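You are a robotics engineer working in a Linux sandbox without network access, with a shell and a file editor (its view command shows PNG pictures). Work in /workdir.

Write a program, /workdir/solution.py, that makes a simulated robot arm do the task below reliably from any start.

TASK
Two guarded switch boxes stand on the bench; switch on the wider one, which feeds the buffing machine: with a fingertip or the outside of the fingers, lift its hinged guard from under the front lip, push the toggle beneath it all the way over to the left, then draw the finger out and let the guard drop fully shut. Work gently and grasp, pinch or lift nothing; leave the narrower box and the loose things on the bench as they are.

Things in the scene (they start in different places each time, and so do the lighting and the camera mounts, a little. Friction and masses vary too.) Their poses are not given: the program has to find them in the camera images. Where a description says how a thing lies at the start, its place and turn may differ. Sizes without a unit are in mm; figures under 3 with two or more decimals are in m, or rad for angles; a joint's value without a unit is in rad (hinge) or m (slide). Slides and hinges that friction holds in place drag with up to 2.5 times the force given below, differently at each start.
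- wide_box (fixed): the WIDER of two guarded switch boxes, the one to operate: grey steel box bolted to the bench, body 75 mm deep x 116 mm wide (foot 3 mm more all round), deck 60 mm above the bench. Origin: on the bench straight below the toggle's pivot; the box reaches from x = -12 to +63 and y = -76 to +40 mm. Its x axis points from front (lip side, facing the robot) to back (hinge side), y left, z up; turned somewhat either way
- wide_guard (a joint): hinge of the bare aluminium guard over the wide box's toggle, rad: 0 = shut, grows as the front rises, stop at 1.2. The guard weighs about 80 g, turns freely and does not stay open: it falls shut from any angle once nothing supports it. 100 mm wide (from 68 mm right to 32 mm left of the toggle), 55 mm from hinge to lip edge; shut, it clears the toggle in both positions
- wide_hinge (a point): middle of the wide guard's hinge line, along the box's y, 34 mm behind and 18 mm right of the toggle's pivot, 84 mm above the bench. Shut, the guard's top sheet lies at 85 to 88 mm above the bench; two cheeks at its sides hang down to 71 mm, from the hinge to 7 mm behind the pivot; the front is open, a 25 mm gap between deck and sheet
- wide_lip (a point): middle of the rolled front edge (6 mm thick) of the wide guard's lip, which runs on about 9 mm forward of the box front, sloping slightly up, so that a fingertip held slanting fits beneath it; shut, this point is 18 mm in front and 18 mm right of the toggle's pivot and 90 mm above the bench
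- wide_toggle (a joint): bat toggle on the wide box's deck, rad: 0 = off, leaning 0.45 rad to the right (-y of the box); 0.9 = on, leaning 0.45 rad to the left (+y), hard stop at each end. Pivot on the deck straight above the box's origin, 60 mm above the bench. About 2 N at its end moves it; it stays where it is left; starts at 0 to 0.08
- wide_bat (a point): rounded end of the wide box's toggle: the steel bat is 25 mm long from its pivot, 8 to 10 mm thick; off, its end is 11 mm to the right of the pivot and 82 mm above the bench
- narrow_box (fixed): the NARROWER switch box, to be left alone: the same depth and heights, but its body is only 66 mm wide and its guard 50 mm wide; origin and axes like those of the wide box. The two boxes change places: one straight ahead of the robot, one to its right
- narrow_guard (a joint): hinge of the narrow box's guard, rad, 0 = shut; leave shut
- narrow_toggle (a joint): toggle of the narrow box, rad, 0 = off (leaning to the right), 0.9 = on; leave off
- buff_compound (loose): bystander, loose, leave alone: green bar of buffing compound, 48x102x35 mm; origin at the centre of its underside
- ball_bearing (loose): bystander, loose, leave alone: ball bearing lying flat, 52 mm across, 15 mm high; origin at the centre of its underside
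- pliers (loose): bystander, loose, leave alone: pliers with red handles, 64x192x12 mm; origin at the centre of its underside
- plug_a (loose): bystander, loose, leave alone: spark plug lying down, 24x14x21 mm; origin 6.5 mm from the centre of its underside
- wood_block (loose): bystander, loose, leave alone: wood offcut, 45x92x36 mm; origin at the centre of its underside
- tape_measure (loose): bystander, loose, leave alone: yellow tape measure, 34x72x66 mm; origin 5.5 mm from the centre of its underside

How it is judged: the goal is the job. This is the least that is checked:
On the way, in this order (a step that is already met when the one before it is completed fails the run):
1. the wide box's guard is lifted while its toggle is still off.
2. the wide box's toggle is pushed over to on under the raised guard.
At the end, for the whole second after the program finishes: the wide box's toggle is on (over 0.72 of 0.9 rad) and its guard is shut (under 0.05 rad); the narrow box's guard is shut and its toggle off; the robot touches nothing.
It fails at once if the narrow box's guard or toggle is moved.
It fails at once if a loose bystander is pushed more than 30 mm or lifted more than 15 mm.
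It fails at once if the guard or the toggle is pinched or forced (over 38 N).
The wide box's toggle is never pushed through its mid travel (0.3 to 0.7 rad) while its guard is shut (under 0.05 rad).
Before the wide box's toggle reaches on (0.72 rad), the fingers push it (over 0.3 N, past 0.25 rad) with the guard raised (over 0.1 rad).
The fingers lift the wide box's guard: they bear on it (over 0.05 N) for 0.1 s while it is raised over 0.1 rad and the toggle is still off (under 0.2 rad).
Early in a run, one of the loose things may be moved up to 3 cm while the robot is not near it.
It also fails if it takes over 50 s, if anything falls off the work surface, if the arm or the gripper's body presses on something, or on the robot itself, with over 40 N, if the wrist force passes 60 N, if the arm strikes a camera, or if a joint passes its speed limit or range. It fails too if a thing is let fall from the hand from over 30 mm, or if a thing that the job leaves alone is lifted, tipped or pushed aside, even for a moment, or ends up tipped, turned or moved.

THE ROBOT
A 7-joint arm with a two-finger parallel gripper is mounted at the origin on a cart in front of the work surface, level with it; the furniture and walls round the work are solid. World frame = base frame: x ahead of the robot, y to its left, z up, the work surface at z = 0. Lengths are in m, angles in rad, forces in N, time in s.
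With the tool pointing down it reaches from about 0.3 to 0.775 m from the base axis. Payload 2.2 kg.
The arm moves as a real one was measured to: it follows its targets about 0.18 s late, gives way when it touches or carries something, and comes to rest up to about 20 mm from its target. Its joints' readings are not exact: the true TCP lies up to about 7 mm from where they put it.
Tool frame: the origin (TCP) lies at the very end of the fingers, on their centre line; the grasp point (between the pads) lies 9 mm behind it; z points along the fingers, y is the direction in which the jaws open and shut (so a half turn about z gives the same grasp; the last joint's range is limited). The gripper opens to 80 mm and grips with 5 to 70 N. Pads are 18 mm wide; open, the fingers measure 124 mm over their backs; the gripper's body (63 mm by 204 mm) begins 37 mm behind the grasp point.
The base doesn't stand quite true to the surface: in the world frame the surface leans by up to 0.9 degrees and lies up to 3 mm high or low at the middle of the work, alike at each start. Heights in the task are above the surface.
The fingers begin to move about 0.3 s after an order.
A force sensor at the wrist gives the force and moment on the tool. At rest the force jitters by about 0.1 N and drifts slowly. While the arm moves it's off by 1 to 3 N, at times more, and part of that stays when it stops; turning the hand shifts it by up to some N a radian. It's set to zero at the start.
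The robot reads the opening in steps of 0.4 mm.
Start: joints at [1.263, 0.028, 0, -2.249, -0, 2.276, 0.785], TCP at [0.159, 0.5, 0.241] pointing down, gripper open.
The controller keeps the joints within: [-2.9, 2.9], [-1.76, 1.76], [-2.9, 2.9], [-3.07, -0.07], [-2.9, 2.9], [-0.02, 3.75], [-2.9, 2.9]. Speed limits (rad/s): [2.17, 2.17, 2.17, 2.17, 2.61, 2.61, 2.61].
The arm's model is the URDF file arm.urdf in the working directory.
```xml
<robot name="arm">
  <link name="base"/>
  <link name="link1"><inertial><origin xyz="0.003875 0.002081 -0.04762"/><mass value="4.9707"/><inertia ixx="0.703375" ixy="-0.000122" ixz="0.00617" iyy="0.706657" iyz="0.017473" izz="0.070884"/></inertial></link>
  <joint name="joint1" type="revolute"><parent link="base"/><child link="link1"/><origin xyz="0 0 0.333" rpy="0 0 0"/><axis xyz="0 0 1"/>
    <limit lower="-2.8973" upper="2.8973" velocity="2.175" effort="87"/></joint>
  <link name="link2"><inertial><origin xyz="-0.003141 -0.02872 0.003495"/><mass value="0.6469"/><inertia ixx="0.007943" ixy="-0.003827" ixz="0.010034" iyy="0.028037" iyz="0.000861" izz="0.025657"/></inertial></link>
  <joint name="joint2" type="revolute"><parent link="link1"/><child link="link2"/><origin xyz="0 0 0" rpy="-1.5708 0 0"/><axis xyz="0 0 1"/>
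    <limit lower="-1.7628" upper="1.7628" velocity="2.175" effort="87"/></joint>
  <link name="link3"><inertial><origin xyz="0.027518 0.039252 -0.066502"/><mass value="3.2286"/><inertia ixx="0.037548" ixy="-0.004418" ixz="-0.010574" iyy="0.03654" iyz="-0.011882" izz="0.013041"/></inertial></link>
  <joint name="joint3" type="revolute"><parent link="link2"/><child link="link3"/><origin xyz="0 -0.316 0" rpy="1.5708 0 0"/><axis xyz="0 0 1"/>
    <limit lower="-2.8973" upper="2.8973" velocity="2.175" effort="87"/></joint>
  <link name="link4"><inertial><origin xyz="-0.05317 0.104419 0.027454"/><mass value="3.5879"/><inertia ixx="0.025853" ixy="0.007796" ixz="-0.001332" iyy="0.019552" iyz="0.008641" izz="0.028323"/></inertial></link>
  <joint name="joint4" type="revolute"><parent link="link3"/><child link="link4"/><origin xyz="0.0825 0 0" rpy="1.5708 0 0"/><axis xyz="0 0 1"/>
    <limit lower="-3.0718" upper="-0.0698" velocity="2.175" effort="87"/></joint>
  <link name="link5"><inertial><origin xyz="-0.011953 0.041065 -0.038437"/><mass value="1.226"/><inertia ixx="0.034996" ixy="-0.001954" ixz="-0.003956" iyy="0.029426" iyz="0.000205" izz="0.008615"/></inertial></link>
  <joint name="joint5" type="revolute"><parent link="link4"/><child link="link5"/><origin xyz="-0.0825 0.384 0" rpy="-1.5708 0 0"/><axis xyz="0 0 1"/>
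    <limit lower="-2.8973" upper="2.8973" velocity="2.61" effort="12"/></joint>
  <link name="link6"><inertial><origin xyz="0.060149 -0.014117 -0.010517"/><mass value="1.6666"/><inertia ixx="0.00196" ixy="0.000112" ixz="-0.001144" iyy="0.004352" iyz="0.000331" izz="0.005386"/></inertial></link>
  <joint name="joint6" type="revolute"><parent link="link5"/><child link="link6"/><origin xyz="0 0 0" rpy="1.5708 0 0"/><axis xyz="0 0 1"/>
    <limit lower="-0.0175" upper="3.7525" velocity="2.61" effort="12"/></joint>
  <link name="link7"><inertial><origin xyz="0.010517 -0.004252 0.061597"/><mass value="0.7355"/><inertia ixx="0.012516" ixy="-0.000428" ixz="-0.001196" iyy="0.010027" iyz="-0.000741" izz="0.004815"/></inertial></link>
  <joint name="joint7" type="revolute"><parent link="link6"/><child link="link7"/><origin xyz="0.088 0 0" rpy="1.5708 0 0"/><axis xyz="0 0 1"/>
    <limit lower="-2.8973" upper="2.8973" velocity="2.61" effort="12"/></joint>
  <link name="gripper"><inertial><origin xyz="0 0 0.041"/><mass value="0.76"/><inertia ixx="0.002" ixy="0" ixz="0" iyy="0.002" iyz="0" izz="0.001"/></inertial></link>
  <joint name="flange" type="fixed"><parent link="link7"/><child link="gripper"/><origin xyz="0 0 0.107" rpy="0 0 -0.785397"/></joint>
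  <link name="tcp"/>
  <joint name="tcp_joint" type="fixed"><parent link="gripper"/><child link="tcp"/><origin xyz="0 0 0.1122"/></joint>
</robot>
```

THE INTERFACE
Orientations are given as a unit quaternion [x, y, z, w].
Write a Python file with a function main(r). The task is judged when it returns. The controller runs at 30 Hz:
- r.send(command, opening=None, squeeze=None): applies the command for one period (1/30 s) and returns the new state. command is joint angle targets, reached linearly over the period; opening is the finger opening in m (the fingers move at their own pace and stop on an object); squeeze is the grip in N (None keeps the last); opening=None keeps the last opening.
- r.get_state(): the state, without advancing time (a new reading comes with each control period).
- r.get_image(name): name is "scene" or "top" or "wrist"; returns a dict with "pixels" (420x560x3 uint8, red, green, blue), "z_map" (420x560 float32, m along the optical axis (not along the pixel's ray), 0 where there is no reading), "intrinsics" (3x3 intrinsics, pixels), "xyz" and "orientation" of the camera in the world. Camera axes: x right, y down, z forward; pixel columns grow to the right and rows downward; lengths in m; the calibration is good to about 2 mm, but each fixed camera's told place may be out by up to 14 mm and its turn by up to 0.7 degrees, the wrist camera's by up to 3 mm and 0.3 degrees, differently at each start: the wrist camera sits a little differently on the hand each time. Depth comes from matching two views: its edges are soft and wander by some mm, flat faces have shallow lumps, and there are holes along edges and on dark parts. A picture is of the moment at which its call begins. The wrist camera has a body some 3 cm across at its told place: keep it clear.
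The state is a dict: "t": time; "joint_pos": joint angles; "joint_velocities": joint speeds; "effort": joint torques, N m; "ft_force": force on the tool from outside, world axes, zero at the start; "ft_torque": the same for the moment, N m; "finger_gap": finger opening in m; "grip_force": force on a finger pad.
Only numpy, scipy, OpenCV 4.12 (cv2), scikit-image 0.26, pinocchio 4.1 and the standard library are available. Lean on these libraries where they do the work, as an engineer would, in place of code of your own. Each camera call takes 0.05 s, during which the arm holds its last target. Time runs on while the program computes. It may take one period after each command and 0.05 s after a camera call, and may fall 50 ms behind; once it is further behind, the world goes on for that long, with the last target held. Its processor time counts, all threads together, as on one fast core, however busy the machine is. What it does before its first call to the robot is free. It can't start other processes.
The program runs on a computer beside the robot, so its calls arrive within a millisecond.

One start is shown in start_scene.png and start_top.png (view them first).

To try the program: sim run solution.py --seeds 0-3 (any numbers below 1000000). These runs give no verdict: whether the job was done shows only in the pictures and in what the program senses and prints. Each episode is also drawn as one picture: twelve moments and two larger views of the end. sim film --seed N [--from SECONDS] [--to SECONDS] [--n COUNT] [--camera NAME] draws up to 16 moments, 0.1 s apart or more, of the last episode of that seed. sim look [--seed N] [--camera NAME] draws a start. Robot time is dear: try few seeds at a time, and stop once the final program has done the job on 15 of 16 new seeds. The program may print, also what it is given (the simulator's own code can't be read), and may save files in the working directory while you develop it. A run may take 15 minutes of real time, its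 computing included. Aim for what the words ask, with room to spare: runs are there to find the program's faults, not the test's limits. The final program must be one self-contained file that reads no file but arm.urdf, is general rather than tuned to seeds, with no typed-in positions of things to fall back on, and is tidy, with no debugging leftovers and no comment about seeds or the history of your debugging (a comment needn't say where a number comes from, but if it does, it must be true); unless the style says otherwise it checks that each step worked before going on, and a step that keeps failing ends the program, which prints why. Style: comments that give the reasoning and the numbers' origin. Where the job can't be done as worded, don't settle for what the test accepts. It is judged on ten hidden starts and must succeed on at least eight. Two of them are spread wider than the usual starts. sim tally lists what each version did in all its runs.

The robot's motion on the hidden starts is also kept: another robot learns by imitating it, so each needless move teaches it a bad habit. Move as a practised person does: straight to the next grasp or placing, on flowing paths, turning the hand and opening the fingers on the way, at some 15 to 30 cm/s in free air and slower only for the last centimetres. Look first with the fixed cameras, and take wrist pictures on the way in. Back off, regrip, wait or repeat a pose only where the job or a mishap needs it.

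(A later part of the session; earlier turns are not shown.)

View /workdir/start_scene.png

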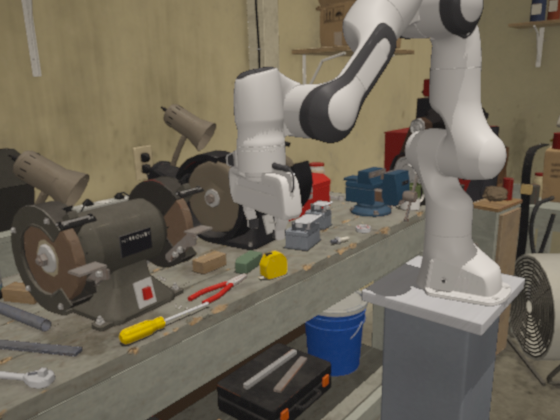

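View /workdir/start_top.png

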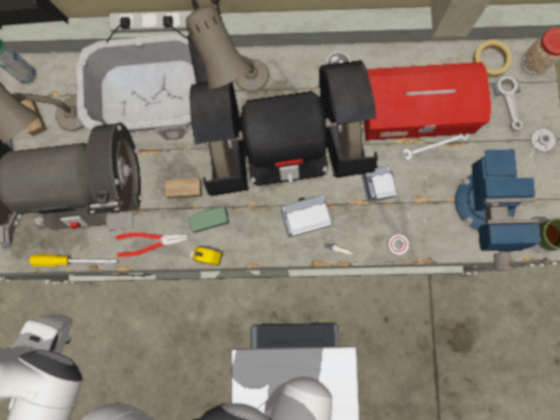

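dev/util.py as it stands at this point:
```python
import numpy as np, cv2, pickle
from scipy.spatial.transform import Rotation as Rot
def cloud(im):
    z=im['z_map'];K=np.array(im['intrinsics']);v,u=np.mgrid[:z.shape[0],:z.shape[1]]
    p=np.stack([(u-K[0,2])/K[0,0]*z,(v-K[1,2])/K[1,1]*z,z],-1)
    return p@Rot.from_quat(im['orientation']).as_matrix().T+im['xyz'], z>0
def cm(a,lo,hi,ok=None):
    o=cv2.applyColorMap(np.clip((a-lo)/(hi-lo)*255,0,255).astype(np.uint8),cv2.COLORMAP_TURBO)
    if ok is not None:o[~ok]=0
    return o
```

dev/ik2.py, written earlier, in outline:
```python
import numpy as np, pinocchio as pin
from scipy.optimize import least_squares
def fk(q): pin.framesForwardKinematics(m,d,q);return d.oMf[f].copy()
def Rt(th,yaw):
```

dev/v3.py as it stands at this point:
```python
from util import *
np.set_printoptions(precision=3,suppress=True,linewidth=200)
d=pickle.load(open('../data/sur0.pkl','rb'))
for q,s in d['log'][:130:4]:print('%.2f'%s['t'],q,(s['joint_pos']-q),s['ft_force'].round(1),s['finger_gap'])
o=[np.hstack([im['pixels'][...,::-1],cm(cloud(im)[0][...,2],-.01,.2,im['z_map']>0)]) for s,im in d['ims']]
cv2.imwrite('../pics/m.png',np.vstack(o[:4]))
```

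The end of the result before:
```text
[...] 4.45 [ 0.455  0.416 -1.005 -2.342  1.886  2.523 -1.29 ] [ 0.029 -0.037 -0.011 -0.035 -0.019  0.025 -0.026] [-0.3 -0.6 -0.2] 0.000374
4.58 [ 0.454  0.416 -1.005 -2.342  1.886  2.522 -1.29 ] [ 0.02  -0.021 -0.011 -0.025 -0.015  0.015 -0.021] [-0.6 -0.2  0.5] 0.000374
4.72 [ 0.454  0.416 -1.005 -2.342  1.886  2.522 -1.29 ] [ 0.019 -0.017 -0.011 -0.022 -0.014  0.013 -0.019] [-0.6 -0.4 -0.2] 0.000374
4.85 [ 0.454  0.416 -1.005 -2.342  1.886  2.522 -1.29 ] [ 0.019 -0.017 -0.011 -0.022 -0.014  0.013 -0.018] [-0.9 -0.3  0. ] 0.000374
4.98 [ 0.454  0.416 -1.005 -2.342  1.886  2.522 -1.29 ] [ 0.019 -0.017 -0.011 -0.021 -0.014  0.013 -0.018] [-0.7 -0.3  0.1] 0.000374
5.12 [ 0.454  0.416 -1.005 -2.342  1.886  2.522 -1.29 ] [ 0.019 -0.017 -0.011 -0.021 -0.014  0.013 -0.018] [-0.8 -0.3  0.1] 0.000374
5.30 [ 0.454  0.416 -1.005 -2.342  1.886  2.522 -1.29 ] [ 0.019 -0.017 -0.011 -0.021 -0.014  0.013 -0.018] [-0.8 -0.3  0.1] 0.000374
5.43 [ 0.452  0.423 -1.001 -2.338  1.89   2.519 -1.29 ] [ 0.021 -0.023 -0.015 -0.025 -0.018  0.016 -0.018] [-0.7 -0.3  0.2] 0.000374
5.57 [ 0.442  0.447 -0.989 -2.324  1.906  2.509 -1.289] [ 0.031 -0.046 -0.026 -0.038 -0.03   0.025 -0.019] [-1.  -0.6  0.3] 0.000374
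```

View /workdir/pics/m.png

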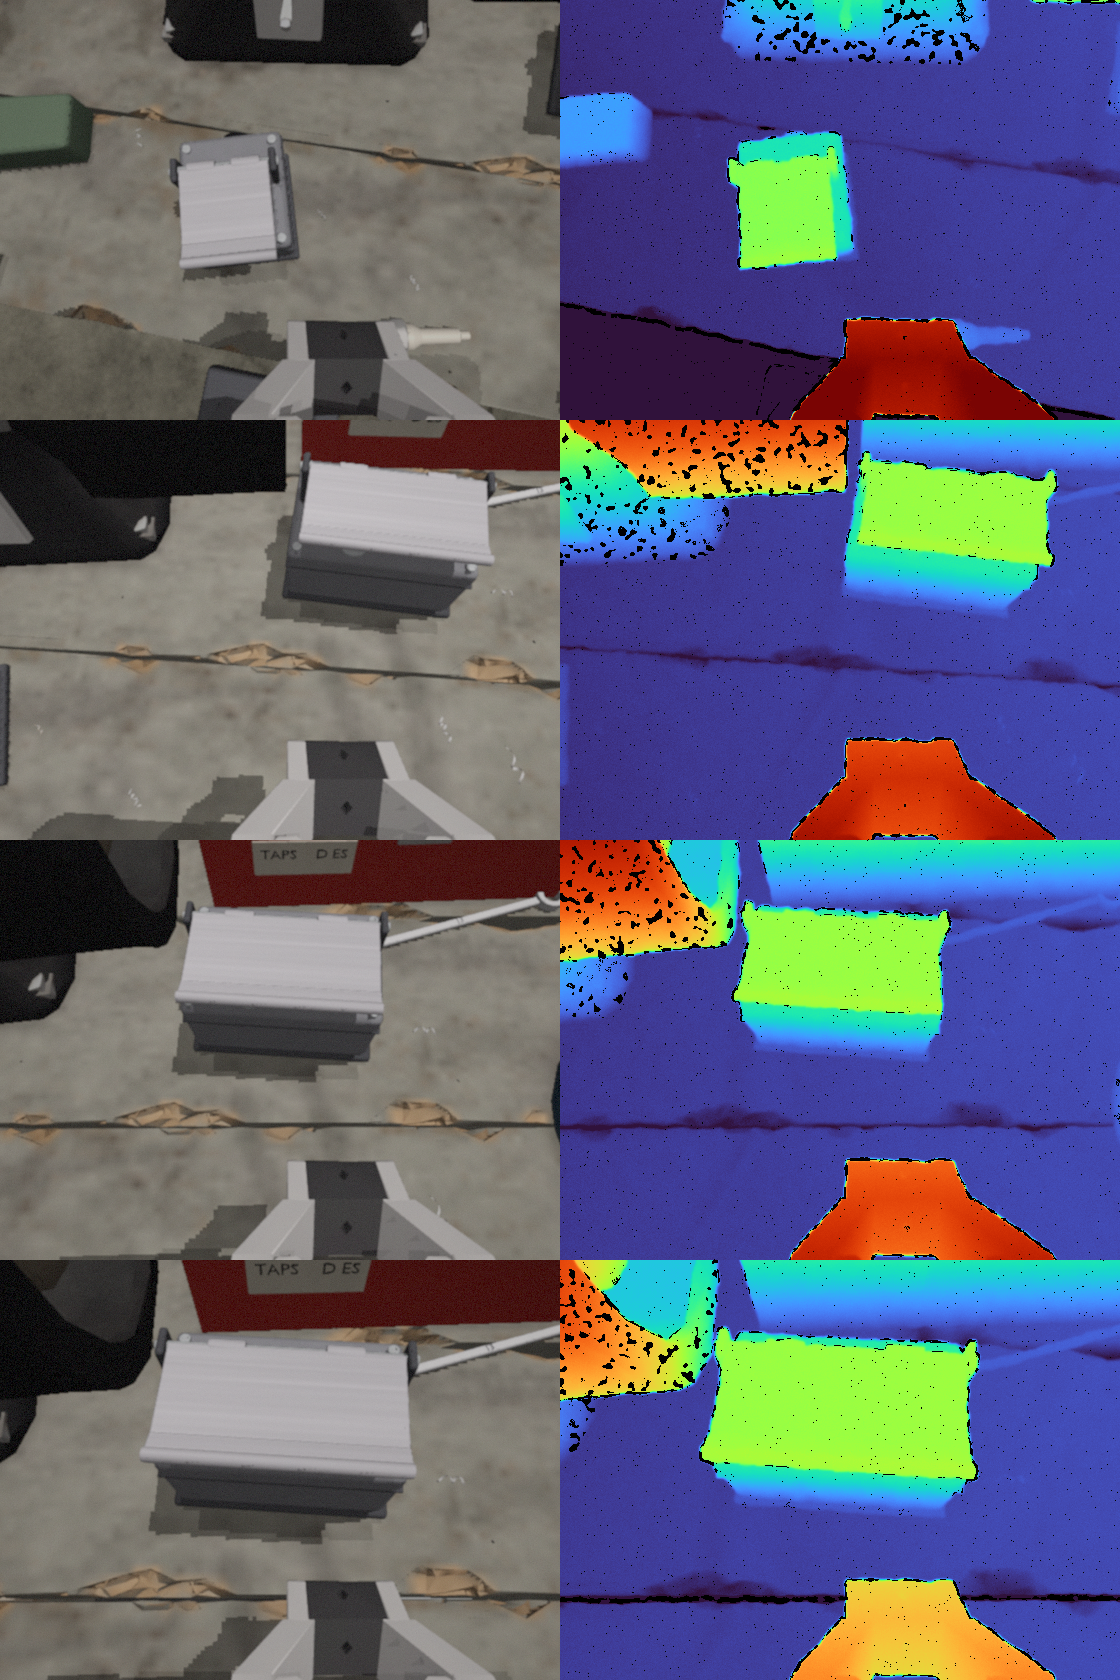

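```bash
cd /workdir/dev; cat > v4.py <<'E'
from util import *
from ik2 import fk,m,d as dd,f
import pinocchio as pin
np.set_printoptions(precision=4,suppress=True,linewidth=200)
d=pickle.load(open('../data/sur0.pkl','rb'))
def plot(pts,c,lim,sc,grid):
    W=int((lim[1]-lim[0])*sc);H=int((lim[3]-lim[2])*sc);o=np.full((H,W,3),255,np.uint8)
    for g in np.arange(np.ceil(lim[0]/grid)*grid,lim[1],grid):x=int((g-lim[0])*sc);o[:,x]=210;cv2.putText(o,'%d'%round(g),(x,12),0,.4,(0,0,0))
    for g in np.arange(np.ceil(lim[2]/grid)*grid,lim[3],grid):y=min(H-1,int((lim[3]-g)*sc));o[y]=210;cv2.putText(o,'%d'%round(g),(0,y),0,.4,(0,0,0))
    x=((pts[:,0]-lim[0])*sc).astype(int);y=((lim[3]-pts[:,1])*sc).astype(int);k=(x>=0)&(x<W)&(y>=0)&(y<H);o[y[k],x[k]]=c[k];return o
if __name__=='__main__':
  F=[];C=[];Wd=[];WC=[]
  for s,im in d['ims']:
    T=fk(s['joint_pos']);P,ok=cloud(im);Q=(P-T.translation)@T.rotation
    print(T.actInv(np.array(im['xyz'])),Rot.from_matrix(T.rotation.T@Rot.from_quat(im['orientation']).as_matrix()).as_euler('xyz',degrees=True))
    k=ok&(Q[...,2]<.01)&(abs(Q[...,0])<.03);F.append(Q[k]*1000);C.append(im['pixels'][k]);Wd.append(P[ok&~k]*1000)
  F=np.vstack(F[2:]);C=np.vstack(C[2:]);Wd=np.vstack(Wd[1:])
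  a=plot(F[:,[1,2]],cm(F[:,:1],0,20)[:,0],(-40,40,-55,10),8,10);b=plot(F[:,[0,2]],cm(F[:,1:2],-25,25)[:,0],(-20,30,-55,10),8,10)
  c=plot(Wd[:,[0,2]][(Wd[:,1]>-330)&(Wd[:,1]<-100)],cm(Wd[:,1:2],-330,-100)[:,0][(Wd[:,1]>-330)&(Wd[:,1]<-100)],(500,708,-10,260),2.5,20)
  W2=Wd[Wd[:,2]>30];W2=W2[np.argsort(W2[:,2])]
  e=plot(np.c_[-W2[:,1],W2[:,0]],cm(W2[:,2:],30,250)[:,0],(120,328,450,720),2.5,20)
  cv2.imwrite('../pics/m.png',np.vstack([np.hstack([a,b]),np.hstack([c,e])]))
  # servo
  L=d['log'];qc=np.array([q for q,s in L]);q=np.array([s['joint_pos'] for _,s in L]);v=np.array([s['joint_velocities'] for _,s in L]);tau=np.array([s['effort'] for _,s in L])
  for i in range(118,len(L),3):print('%.2f'%L[i][1]['t'],((qc[i]-q[i])*1000).round(1),(v[i]*1000).round(0),(tau[i]-pin.computeGeneralizedGravity(m,dd,q[i])).round(2),((fk(qc[i]).translation-fk(q[i]).translation)*1000).round(1),L[i][1]['ft_force'].round(1))
E
python3 v4.py
```

View /workdir/pics/m.png

```text
[ 0.074  -0.014  -0.0926] [-20.2412  -0.0241  89.9978]
[ 0.074  -0.014  -0.0926] [-20.2411  -0.024   89.998 ]
[ 0.074  -0.014  -0.0926] [-20.2404  -0.0249  89.9977]
[ 0.074  -0.014  -0.0926] [-20.2408  -0.0248  89.9973]
[ 0.074  -0.014  -0.0926] [-20.2412  -0.0243  89.9975]
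[ 0.074  -0.014  -0.0926] [-20.2411  -0.0245  89.9974]
[ 0.074  -0.014  -0.0926] [-20.2409  -0.0242  89.9976]
5.18 [-18.6  16.5  11.2  21.4  13.9 -13.4  18.1] [ 0.  1. -0. -0.  0. -1. -0.] [-0.83 -0.05  0.33  1.47  0.84 -0.45  0.47] [ 7.1 -4.8  1.6] [-0.7 -0.3  0.1]
5.33 [-18.9  17.1  11.4  21.7  14.2 -13.7  18.1] [ 0. -0. -0. -1. -0. -1. -0.] [-0.84  0.01  0.38  1.54  0.81 -0.41  0.47] [ 7.2 -4.8  1.5] [-0.7 -0.3  0.1]
5.43 [-21.5  23.4  14.7  25.2  18.1 -16.4  18.2] [-2. -0.  1.  0.  4. -1.  0.] [-0.79  0.15  0.5   1.62  0.82 -0.48  0.5 ] [ 8.3 -4.8  0.4] [-0.7 -0.3  0.2]
5.53 [-28.1  39.4  22.8  34.   26.8 -22.9  18.5] [ -9.  13.  16.  12.  34. -16.  -0.] [-0.99  0.46  0.68  1.59  0.82 -0.5   0.55] [11.  -5.1 -2.6] [-0.9 -0.5  0.2]
5.63 [-35.9  61.5  32.6  46.2  37.1 -30.   19.2] [-49.  69.  66.  49.  85. -52.  -1.] [-0.88  0.93  0.92  1.68  0.81 -0.61  0.43] [14.4 -5.6 -7. ] [-0.5 -0.2  0.2]
5.73 [-41.6  81.8  40.2  58.2  45.1 -34.4  20.5] [-93. 156. 118. 101. 139. -91.   0.] [-0.76  0.94  1.    1.67  0.84 -0.58  0.37] [ 17.4  -6.3 -11.2] [-1.2 -0.2  0.2]
5.83 [-43.6  93.5  43.3  66.4  48.  -34.6  22.5] [-121.  246.  158.  152.  180. -112.   -0.] [-0.74  0.93  0.88  1.57  0.88 -0.51  0.43] [ 19.3  -6.8 -14.1] [-0.9 -1.2  0.5]
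5.93 [-42.1  93.1  41.3  68.4  45.1 -31.3  24.7] [-126.  308.  174.  187.  194. -113.   -0.] [-0.78  0.62  0.7   1.57  0.83 -0.47  0.42] [ 19.3  -7.1 -14.6] [-0.4 -0.4  0.6]
6.03 [-37.9  80.9  34.9  63.2  37.6 -26.1  26.5] [-113.  326.  163.  197.  179.  -95.    5.] [-0.96  0.07  0.33  1.46  0.79 -0.43  0.52] [ 17.5  -7.3 -12.5] [-1.  -0.9  0.1]
6.13 [-32.3  60.2  25.9  52.2  27.9 -20.6  25.5] [-83. 296. 128. 178. 132. -69.  36.] [-1.07 -0.41 -0.05  1.39  0.74 -0.33  0.48] [14.4 -7.3 -8.2] [-0.6 -1.   0.1]
6.23 [-26.8  37.   17.   38.8  19.2 -15.9  21.7] [-50. 223.  80. 134.  78. -39.  43.] [-1.29 -0.9  -0.27  1.43  0.79 -0.44  0.4 ] [10.9 -7.1 -3.2] [-0.3 -0.6  0.1]
6.33 [-23.4  19.3  11.5  28.3  13.9 -13.3  17.8] [-20. 130.  34.  77.  31. -16.  33.] [-1.3  -0.97 -0.34  1.34  0.74 -0.42  0.44] [ 8.4 -6.7  0.6] [-0.1 -0.6  0.2]
6.43 [-22.2  10.6   9.7  23.1  12.2 -12.5  15.4] [-7. 48.  7. 31.  6. -1. 15.] [-1.16 -0.76 -0.1   1.45  0.93 -0.46  0.46] [ 7.3 -6.1  2.3] [-0.7 -0.3 -0.2]
6.53 [-21.6   8.6   9.6  21.3  12.  -12.4  14.8] [-7. -1. -2.  7.  0. -0.  0.] [-1.09 -0.34  0.06  1.39  0.86 -0.47  0.49] [ 7.  -5.6  2.5] [-0.9 -0.1 -0.1]
6.63 [-20.7   8.6   9.6  20.7  12.  -12.4  14.8] [-8. -0. -1.  5. -1.  0. -0.] [-0.9  -0.3   0.08  1.45  0.76 -0.45  0.46] [ 6.9 -5.1  2.2] [-0.9 -0.3 -0. ]
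6.78 [-19.7   8.6   9.6  20.2  12.1 -12.2  14.7] [-2. -0. -0.  1.  0.  0.  1.] [-0.91 -0.32  0.16  1.43  0.7  -0.46  0.49] [ 7.  -4.6  2.1] [-0.9 -0.4  0.1]
6.88 [-18.3   7.7   9.7  19.3  13.1 -11.1  14.3] [ 0. -0. -0. -1. -0.  1. -1.] [-0.89 -0.36  0.19  1.42  0.72 -0.47  0.48] [ 7.  -4.   2.1] [-0.8 -0.2 -0. ]
6.98 [-14.6   5.4  10.   16.8  15.4  -8.1  13.2] [-0. -1.  2. -1.  5.  0. -1.] [-0.65 -0.4   0.32  1.37  0.81 -0.45  0.4 ] [ 7.  -2.2  2.1] [-0.9 -0.3  0.1]
7.08 [-8.7  1.7  9.9 12.9 18.3 -3.3 11.3] [-1. -1. 12. -0. 19. -0. -0.] [-0.31 -0.52  0.47  1.23  0.79 -0.31  0.38] [6.9 0.2 2.2] [-1.  -0.5  0.2]
7.18 [-1.3 -3.   8.6  8.1 21.   2.8  9. ] [-0.  0. 26. -0. 32.  0.  0.] [ 0.2  -0.66  0.48  1.17  0.82 -0.23  0.41] [6.4 2.8 2.6] [-0.9 -0.2  0.4]
7.28 [ 6.5 -7.8  6.1  3.1 22.8  9.2  6.5] [ 2. -0. 35. -0. 42. -1. -1.] [ 0.77 -0.9   0.4   0.96  0.84 -0.05  0.33] [5.7 4.8 3.3] [-1.  -0.4  0.1]
7.38 [ 11.9 -12.1   4.   -1.4  23.2  15.    4.2] [32. -1. 19.  0. 50. -0. -1.] [ 0.96 -1.01  0.42  0.58  0.8   0.16  0.3 ] [4.6 5.9 3.8] [-0.7 -0.4  0.3]
7.48 [ 12.5 -15.3   3.3  -4.6  21.9  19.2   2.5] [55. -0.  5.  1. 49.  1. -0.] [ 0.67 -0.99  0.3   0.14  0.78  0.38  0.26] [3.  5.5 3.9] [-1.  -0.1  0.4]
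7.58 [  9.7 -17.    3.2  -6.3  19.4  21.5   1.6] [55.  0.  3.  0. 40.  1. -1.] [ 0.37 -0.95  0.12 -0.24  0.74  0.65  0.23] [1.2 3.9 3.8] [-0.4 -0.5  0.2]
7.68 [  5.8 -17.5   3.2  -6.8  16.8  21.9   1.4] [37.  1.  1.  0. 25.  8.  0.] [ 0.18 -0.95 -0.01 -0.4   0.77  0.77  0.29] [-0.2  1.9  3.8] [-0.3 -0.1  0.3]
7.78 [  3.2 -17.5   3.1  -6.8  15.2  21.1   1.4] [14. -0.  0. -0.  8.  6. -0.] [ 0.2  -1.01  0.06 -0.37  0.83  0.68  0.3 ] [-0.9  0.7  3.7] [-0.9 -0.5  0.1]
7.88 [  2.7 -17.5   3.1  -6.8  14.9  20.9   1.3] [-0.  0. -1. -1.  1.  0. -0.] [ 0.27 -0.93 -0.01 -0.33  0.88  0.64  0.27] [-1.   0.5  3.7] [-0.7 -0.6 -0. ]
7.98 [  2.7 -17.5   3.1  -6.8  14.8  20.7   1.3] [0. 1. 0. 0. 0. 1. 0.] [ 0.23 -0.96  0.12 -0.35  0.78  0.68  0.36] [-1.   0.5  3.7] [-0.6 -0.5  0.2]
8.08 [  2.7 -17.5   3.1  -6.8  14.8  20.7   1.4] [ 0.  0.  0.  0.  0. -0. -0.] [ 0.24 -0.94  0.08 -0.34  0.8   0.77  0.27] [-1.   0.5  3.7] [-0.8 -0.4  0.1]
8.23 [  2.6 -17.5   3.1  -6.7  14.6  20.6   1.4] [-0. -0. -0. -0. -0. -1. -1.] [ 0.27 -1.02  0.09 -0.37  0.81  0.6   0.31] [-1.   0.5  3.7] [-0.8 -0.4  0.1]
8.33 [  1.7 -17.6   2.5  -6.1  12.6  20.    2.4] [ 0.  0. -0. -0. -1. -1. -0.] [ 0.27 -0.98  0.   -0.32  0.84  0.64  0.3 ] [-1.  -0.2  4.1] [-0.7 -0.5 -0. ]
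8.43 [ -0.9 -17.7   1.   -4.4   7.4  18.2   5.1] [ 0. -1. -0. -0. -1.  3.  0.] [ 0.1  -1.   -0.19 -0.23  0.67  0.71  0.19] [-1.  -1.9  4.9] [-0.7 -0.4  0. ]
8.53 [ -5.  -18.   -1.4  -1.6  -0.9  15.    9.4] [ 1. -1. -0.  1.  0.  5.  0.] [-0.47 -1.11 -0.77 -0.05  0.43  0.72  0.41] [-1.  -4.6  6.3] [-0.8 -0.6 -0. ]
8.63 [-10.2 -18.2  -4.3   2.  -11.4  10.8  14.9] [-0. -0. -6.  0. -0.  2.  0.] [-1.13 -1.22 -1.38  0.28  0.06  0.75  0.47] [-0.9 -7.9  8. ] [-0.5 -0.5  0.1]
8.73 [-15.7 -18.3  -5.4   5.9 -22.3   6.9  20.7] [ -2.  -1. -34.   1.  -1.  -0.   0.] [-1.46 -1.39 -1.55  0.61 -0.3   0.62  0.41] [ -0.6 -10.5   9.4] [-0.7 -0.4 -0.1]
8.83 [-19.6 -18.3  -4.4   9.5 -32.1   3.4  25.8] [-20.   0. -41.   0.  -0.   1.  -1.] [-1.34 -1.61 -1.35  1.08 -0.77  0.41  0.47] [  0.3 -11.2  10.1] [-0.1 -0.4 -0.2]
8.93 [-20.5 -18.2  -2.7  12.2 -37.8   0.7  29.7] [-35.   0. -35.   3. -38.   0.  -0.] [-1.06 -1.75 -1.17  1.62 -0.87  0.11  0.51] [  1.7 -10.1  10.4] [-0.9 -0.5 -0.3]
9.03 [-18.6 -18.2  -1.   12.6 -36.7  -0.8  31.4] [-42.   0. -22.  18. -55.   1.  13.] [-0.77 -1.87 -0.97  1.61 -0.87 -0.    0.47] [ 3.  -7.9 10.1] [-0.7 -0.1 -0.2]
9.13 [-15.4 -18.2   0.4  11.  -32.8  -1.2  30.3] [-30.   0. -12.  20. -41.  -1.  17.] [-0.64 -1.71 -0.78  1.41 -0.86 -0.    0.47] [ 3.5 -5.5  9.3] [-1.  -0.2 -0.1]
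9.23 [-13.4 -18.2   1.2   9.3 -30.1  -1.2  29. ] [-11.   0.  -3.  12. -16.  -0.   8.] [-0.57 -1.71 -0.75  1.43 -0.88 -0.12  0.49] [ 3.5 -4.1  8.6] [-0.8 -0.5  0.1]
9.33 [-13.  -18.2   1.3   8.7 -29.4  -1.2  28.5] [ 0.  0.  0.  2. -2. -0.  3.] [-0.78 -1.66 -0.91  1.39 -0.87 -0.03  0.4 ] [ 3.4 -3.8  8.4] [-0.6 -0.4  0.1]
9.43 [-13.  -18.2   1.3   8.5 -29.3  -1.2  28.3] [-1.  0. -1.  1. -0.  1.  0.] [-0.79 -1.65 -0.98  1.45 -0.87 -0.06  0.55] [ 3.3 -3.8  8.3] [-0.6 -0.5  0.2]
9.53 [-13.  -18.2   1.3   8.5 -29.3  -1.2  28.3] [ 0.  1.  0. -0.  0. -0. -1.] [-0.77 -1.69 -0.96  1.45 -0.81 -0.03  0.46] [ 3.3 -3.8  8.3] [-0.8 -0.6  0.3]
9.68 [-12.9 -18.4   1.2   8.2 -29.2  -1.2  28.1] [ 0. -1. -1. -1. -0.  0.  1.] [-0.77 -1.71 -0.92  1.47 -0.89  0.01  0.46] [ 3.2 -3.8  8.3] [-0.6 -0.5  0.3]
9.78 [-12.1 -21.3  -0.4   4.1 -28.8  -1.4  24.8] [ 0. -0.  0.  0. -1.  0.  0.] [-0.83 -1.79 -0.98  1.32 -0.83 -0.06  0.53] [ 1.7 -3.7  8.3] [-0.8 -0.6  0.5]
9.88 [-10.  -28.9  -4.5  -6.4 -27.8  -1.9  16.2] [ 1. -0. -3.  1.  1. -1.  1.] [-1.   -1.76 -1.2   0.83 -0.87  0.07  0.46] [-2.2 -3.7  8.3] [-0.5 -0.6  0.3]
9.98 [ -6.5 -41.4 -10.3 -23.4 -26.3  -2.6   2.4] [ -0.  -1. -19.  -1.  -0.   0.  -0.] [-1.2  -1.76 -1.44 -0.24 -0.88  0.14  0.34] [-8.3 -3.   8.1] [-0.5 -0.3  0.2]
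10.08 [ -2.3 -57.1 -16.2 -43.5 -24.8  -3.2 -15. ] [  0.   0. -41. -34.   0.   2.  -0.] [-1.08 -2.08 -1.42 -1.32 -0.83  0.22  0.11] [-15.1  -1.3   7.7] [-0.2 -0.2  0. ]
10.18 [  2.  -72.6 -20.9 -58.6 -23.6  -3.8 -33.1] [  -1.  -33.  -56. -108.   -6.   -0.   -1.] [-0.52 -2.53 -1.47 -1.17 -0.87  0.04 -0.25] [-19.3   1.2   8.4] [-0.5 -0.3 -0.2]
10.28 [  5.9 -81.7 -23.8 -64.3 -21.6  -4.1 -48.7] [  -1.  -89.  -65. -161.  -17.    1.  -34.] [ 0.07 -2.72 -1.39 -0.8  -0.84 -0.07 -0.65] [-19.8   3.3   9.6] [-0.2 -0.4  0.2]
10.38 [  8.6 -81.7 -24.  -61.1 -20.8  -4.1 -52. ] [  -0. -134.  -67. -183.    0.    1. -123.] [ 0.54 -2.64 -1.13 -0.51 -0.87 -0.15 -0.49] [-17.3   5.   10.3] [-0.3 -0.6  0.5]
10.48 [ 10.  -73.6 -21.3 -50.9 -20.8  -4.1 -45.2] [   4. -149.  -61. -171.    1.   -1. -133.] [ 0.84 -2.25 -0.88 -0.28 -0.91 -0.27 -0.51] [-12.9   6.   10.1] [-1.4 -0.2 -0.1]
10.58 [  9.9 -61.2 -17.1 -38.  -20.5  -4.1 -35.4] [   7. -128.  -42. -127.   -5.   -0.  -96.] [ 1.03 -2.03 -0.57 -0.17 -0.9  -0.33 -0.5 ] [-8.   6.1  9.5] [-0.9 -0.5 -0.2]
10.68 [  9.2 -50.5 -14.1 -28.2 -20.   -4.1 -28.3] [  8. -85. -17. -70.  -6.  -0. -47.] [ 0.91 -1.9  -0.64 -0.12 -0.89 -0.19 -0.5 ] [-4.8  5.5  8.7] [-1.  -0.5 -0.2]
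10.78 [  8.4 -44.5 -13.2 -23.6 -19.5  -4.1 -25.6] [  9. -38.  -3. -25.  -3.   0. -12.] [ 0.73 -1.88 -0.74 -0.31 -0.9  -0.24 -0.52] [-3.7  4.7  8.2] [-0.9 -0.3  0.2]
10.88 [  7.4 -42.6 -13.1 -22.2 -19.3  -4.1 -25.3] [11. -3. -0. -4. -0.  0.  0.] [ 0.63 -2.03 -0.92 -0.52 -0.84 -0.17 -0.42] [-3.6  4.   8. ] [-0.7 -0.3  0.2]
10.98 [  6.4 -42.6 -13.1 -22.  -19.3  -4.1 -25.3] [ 9. -0. -1. -1. -1.  0. -0.] [ 0.48 -2.08 -1.   -0.52 -0.86 -0.11 -0.49] [-3.8  3.5  8.1] [-0.7 -0.3 -0. ]
```

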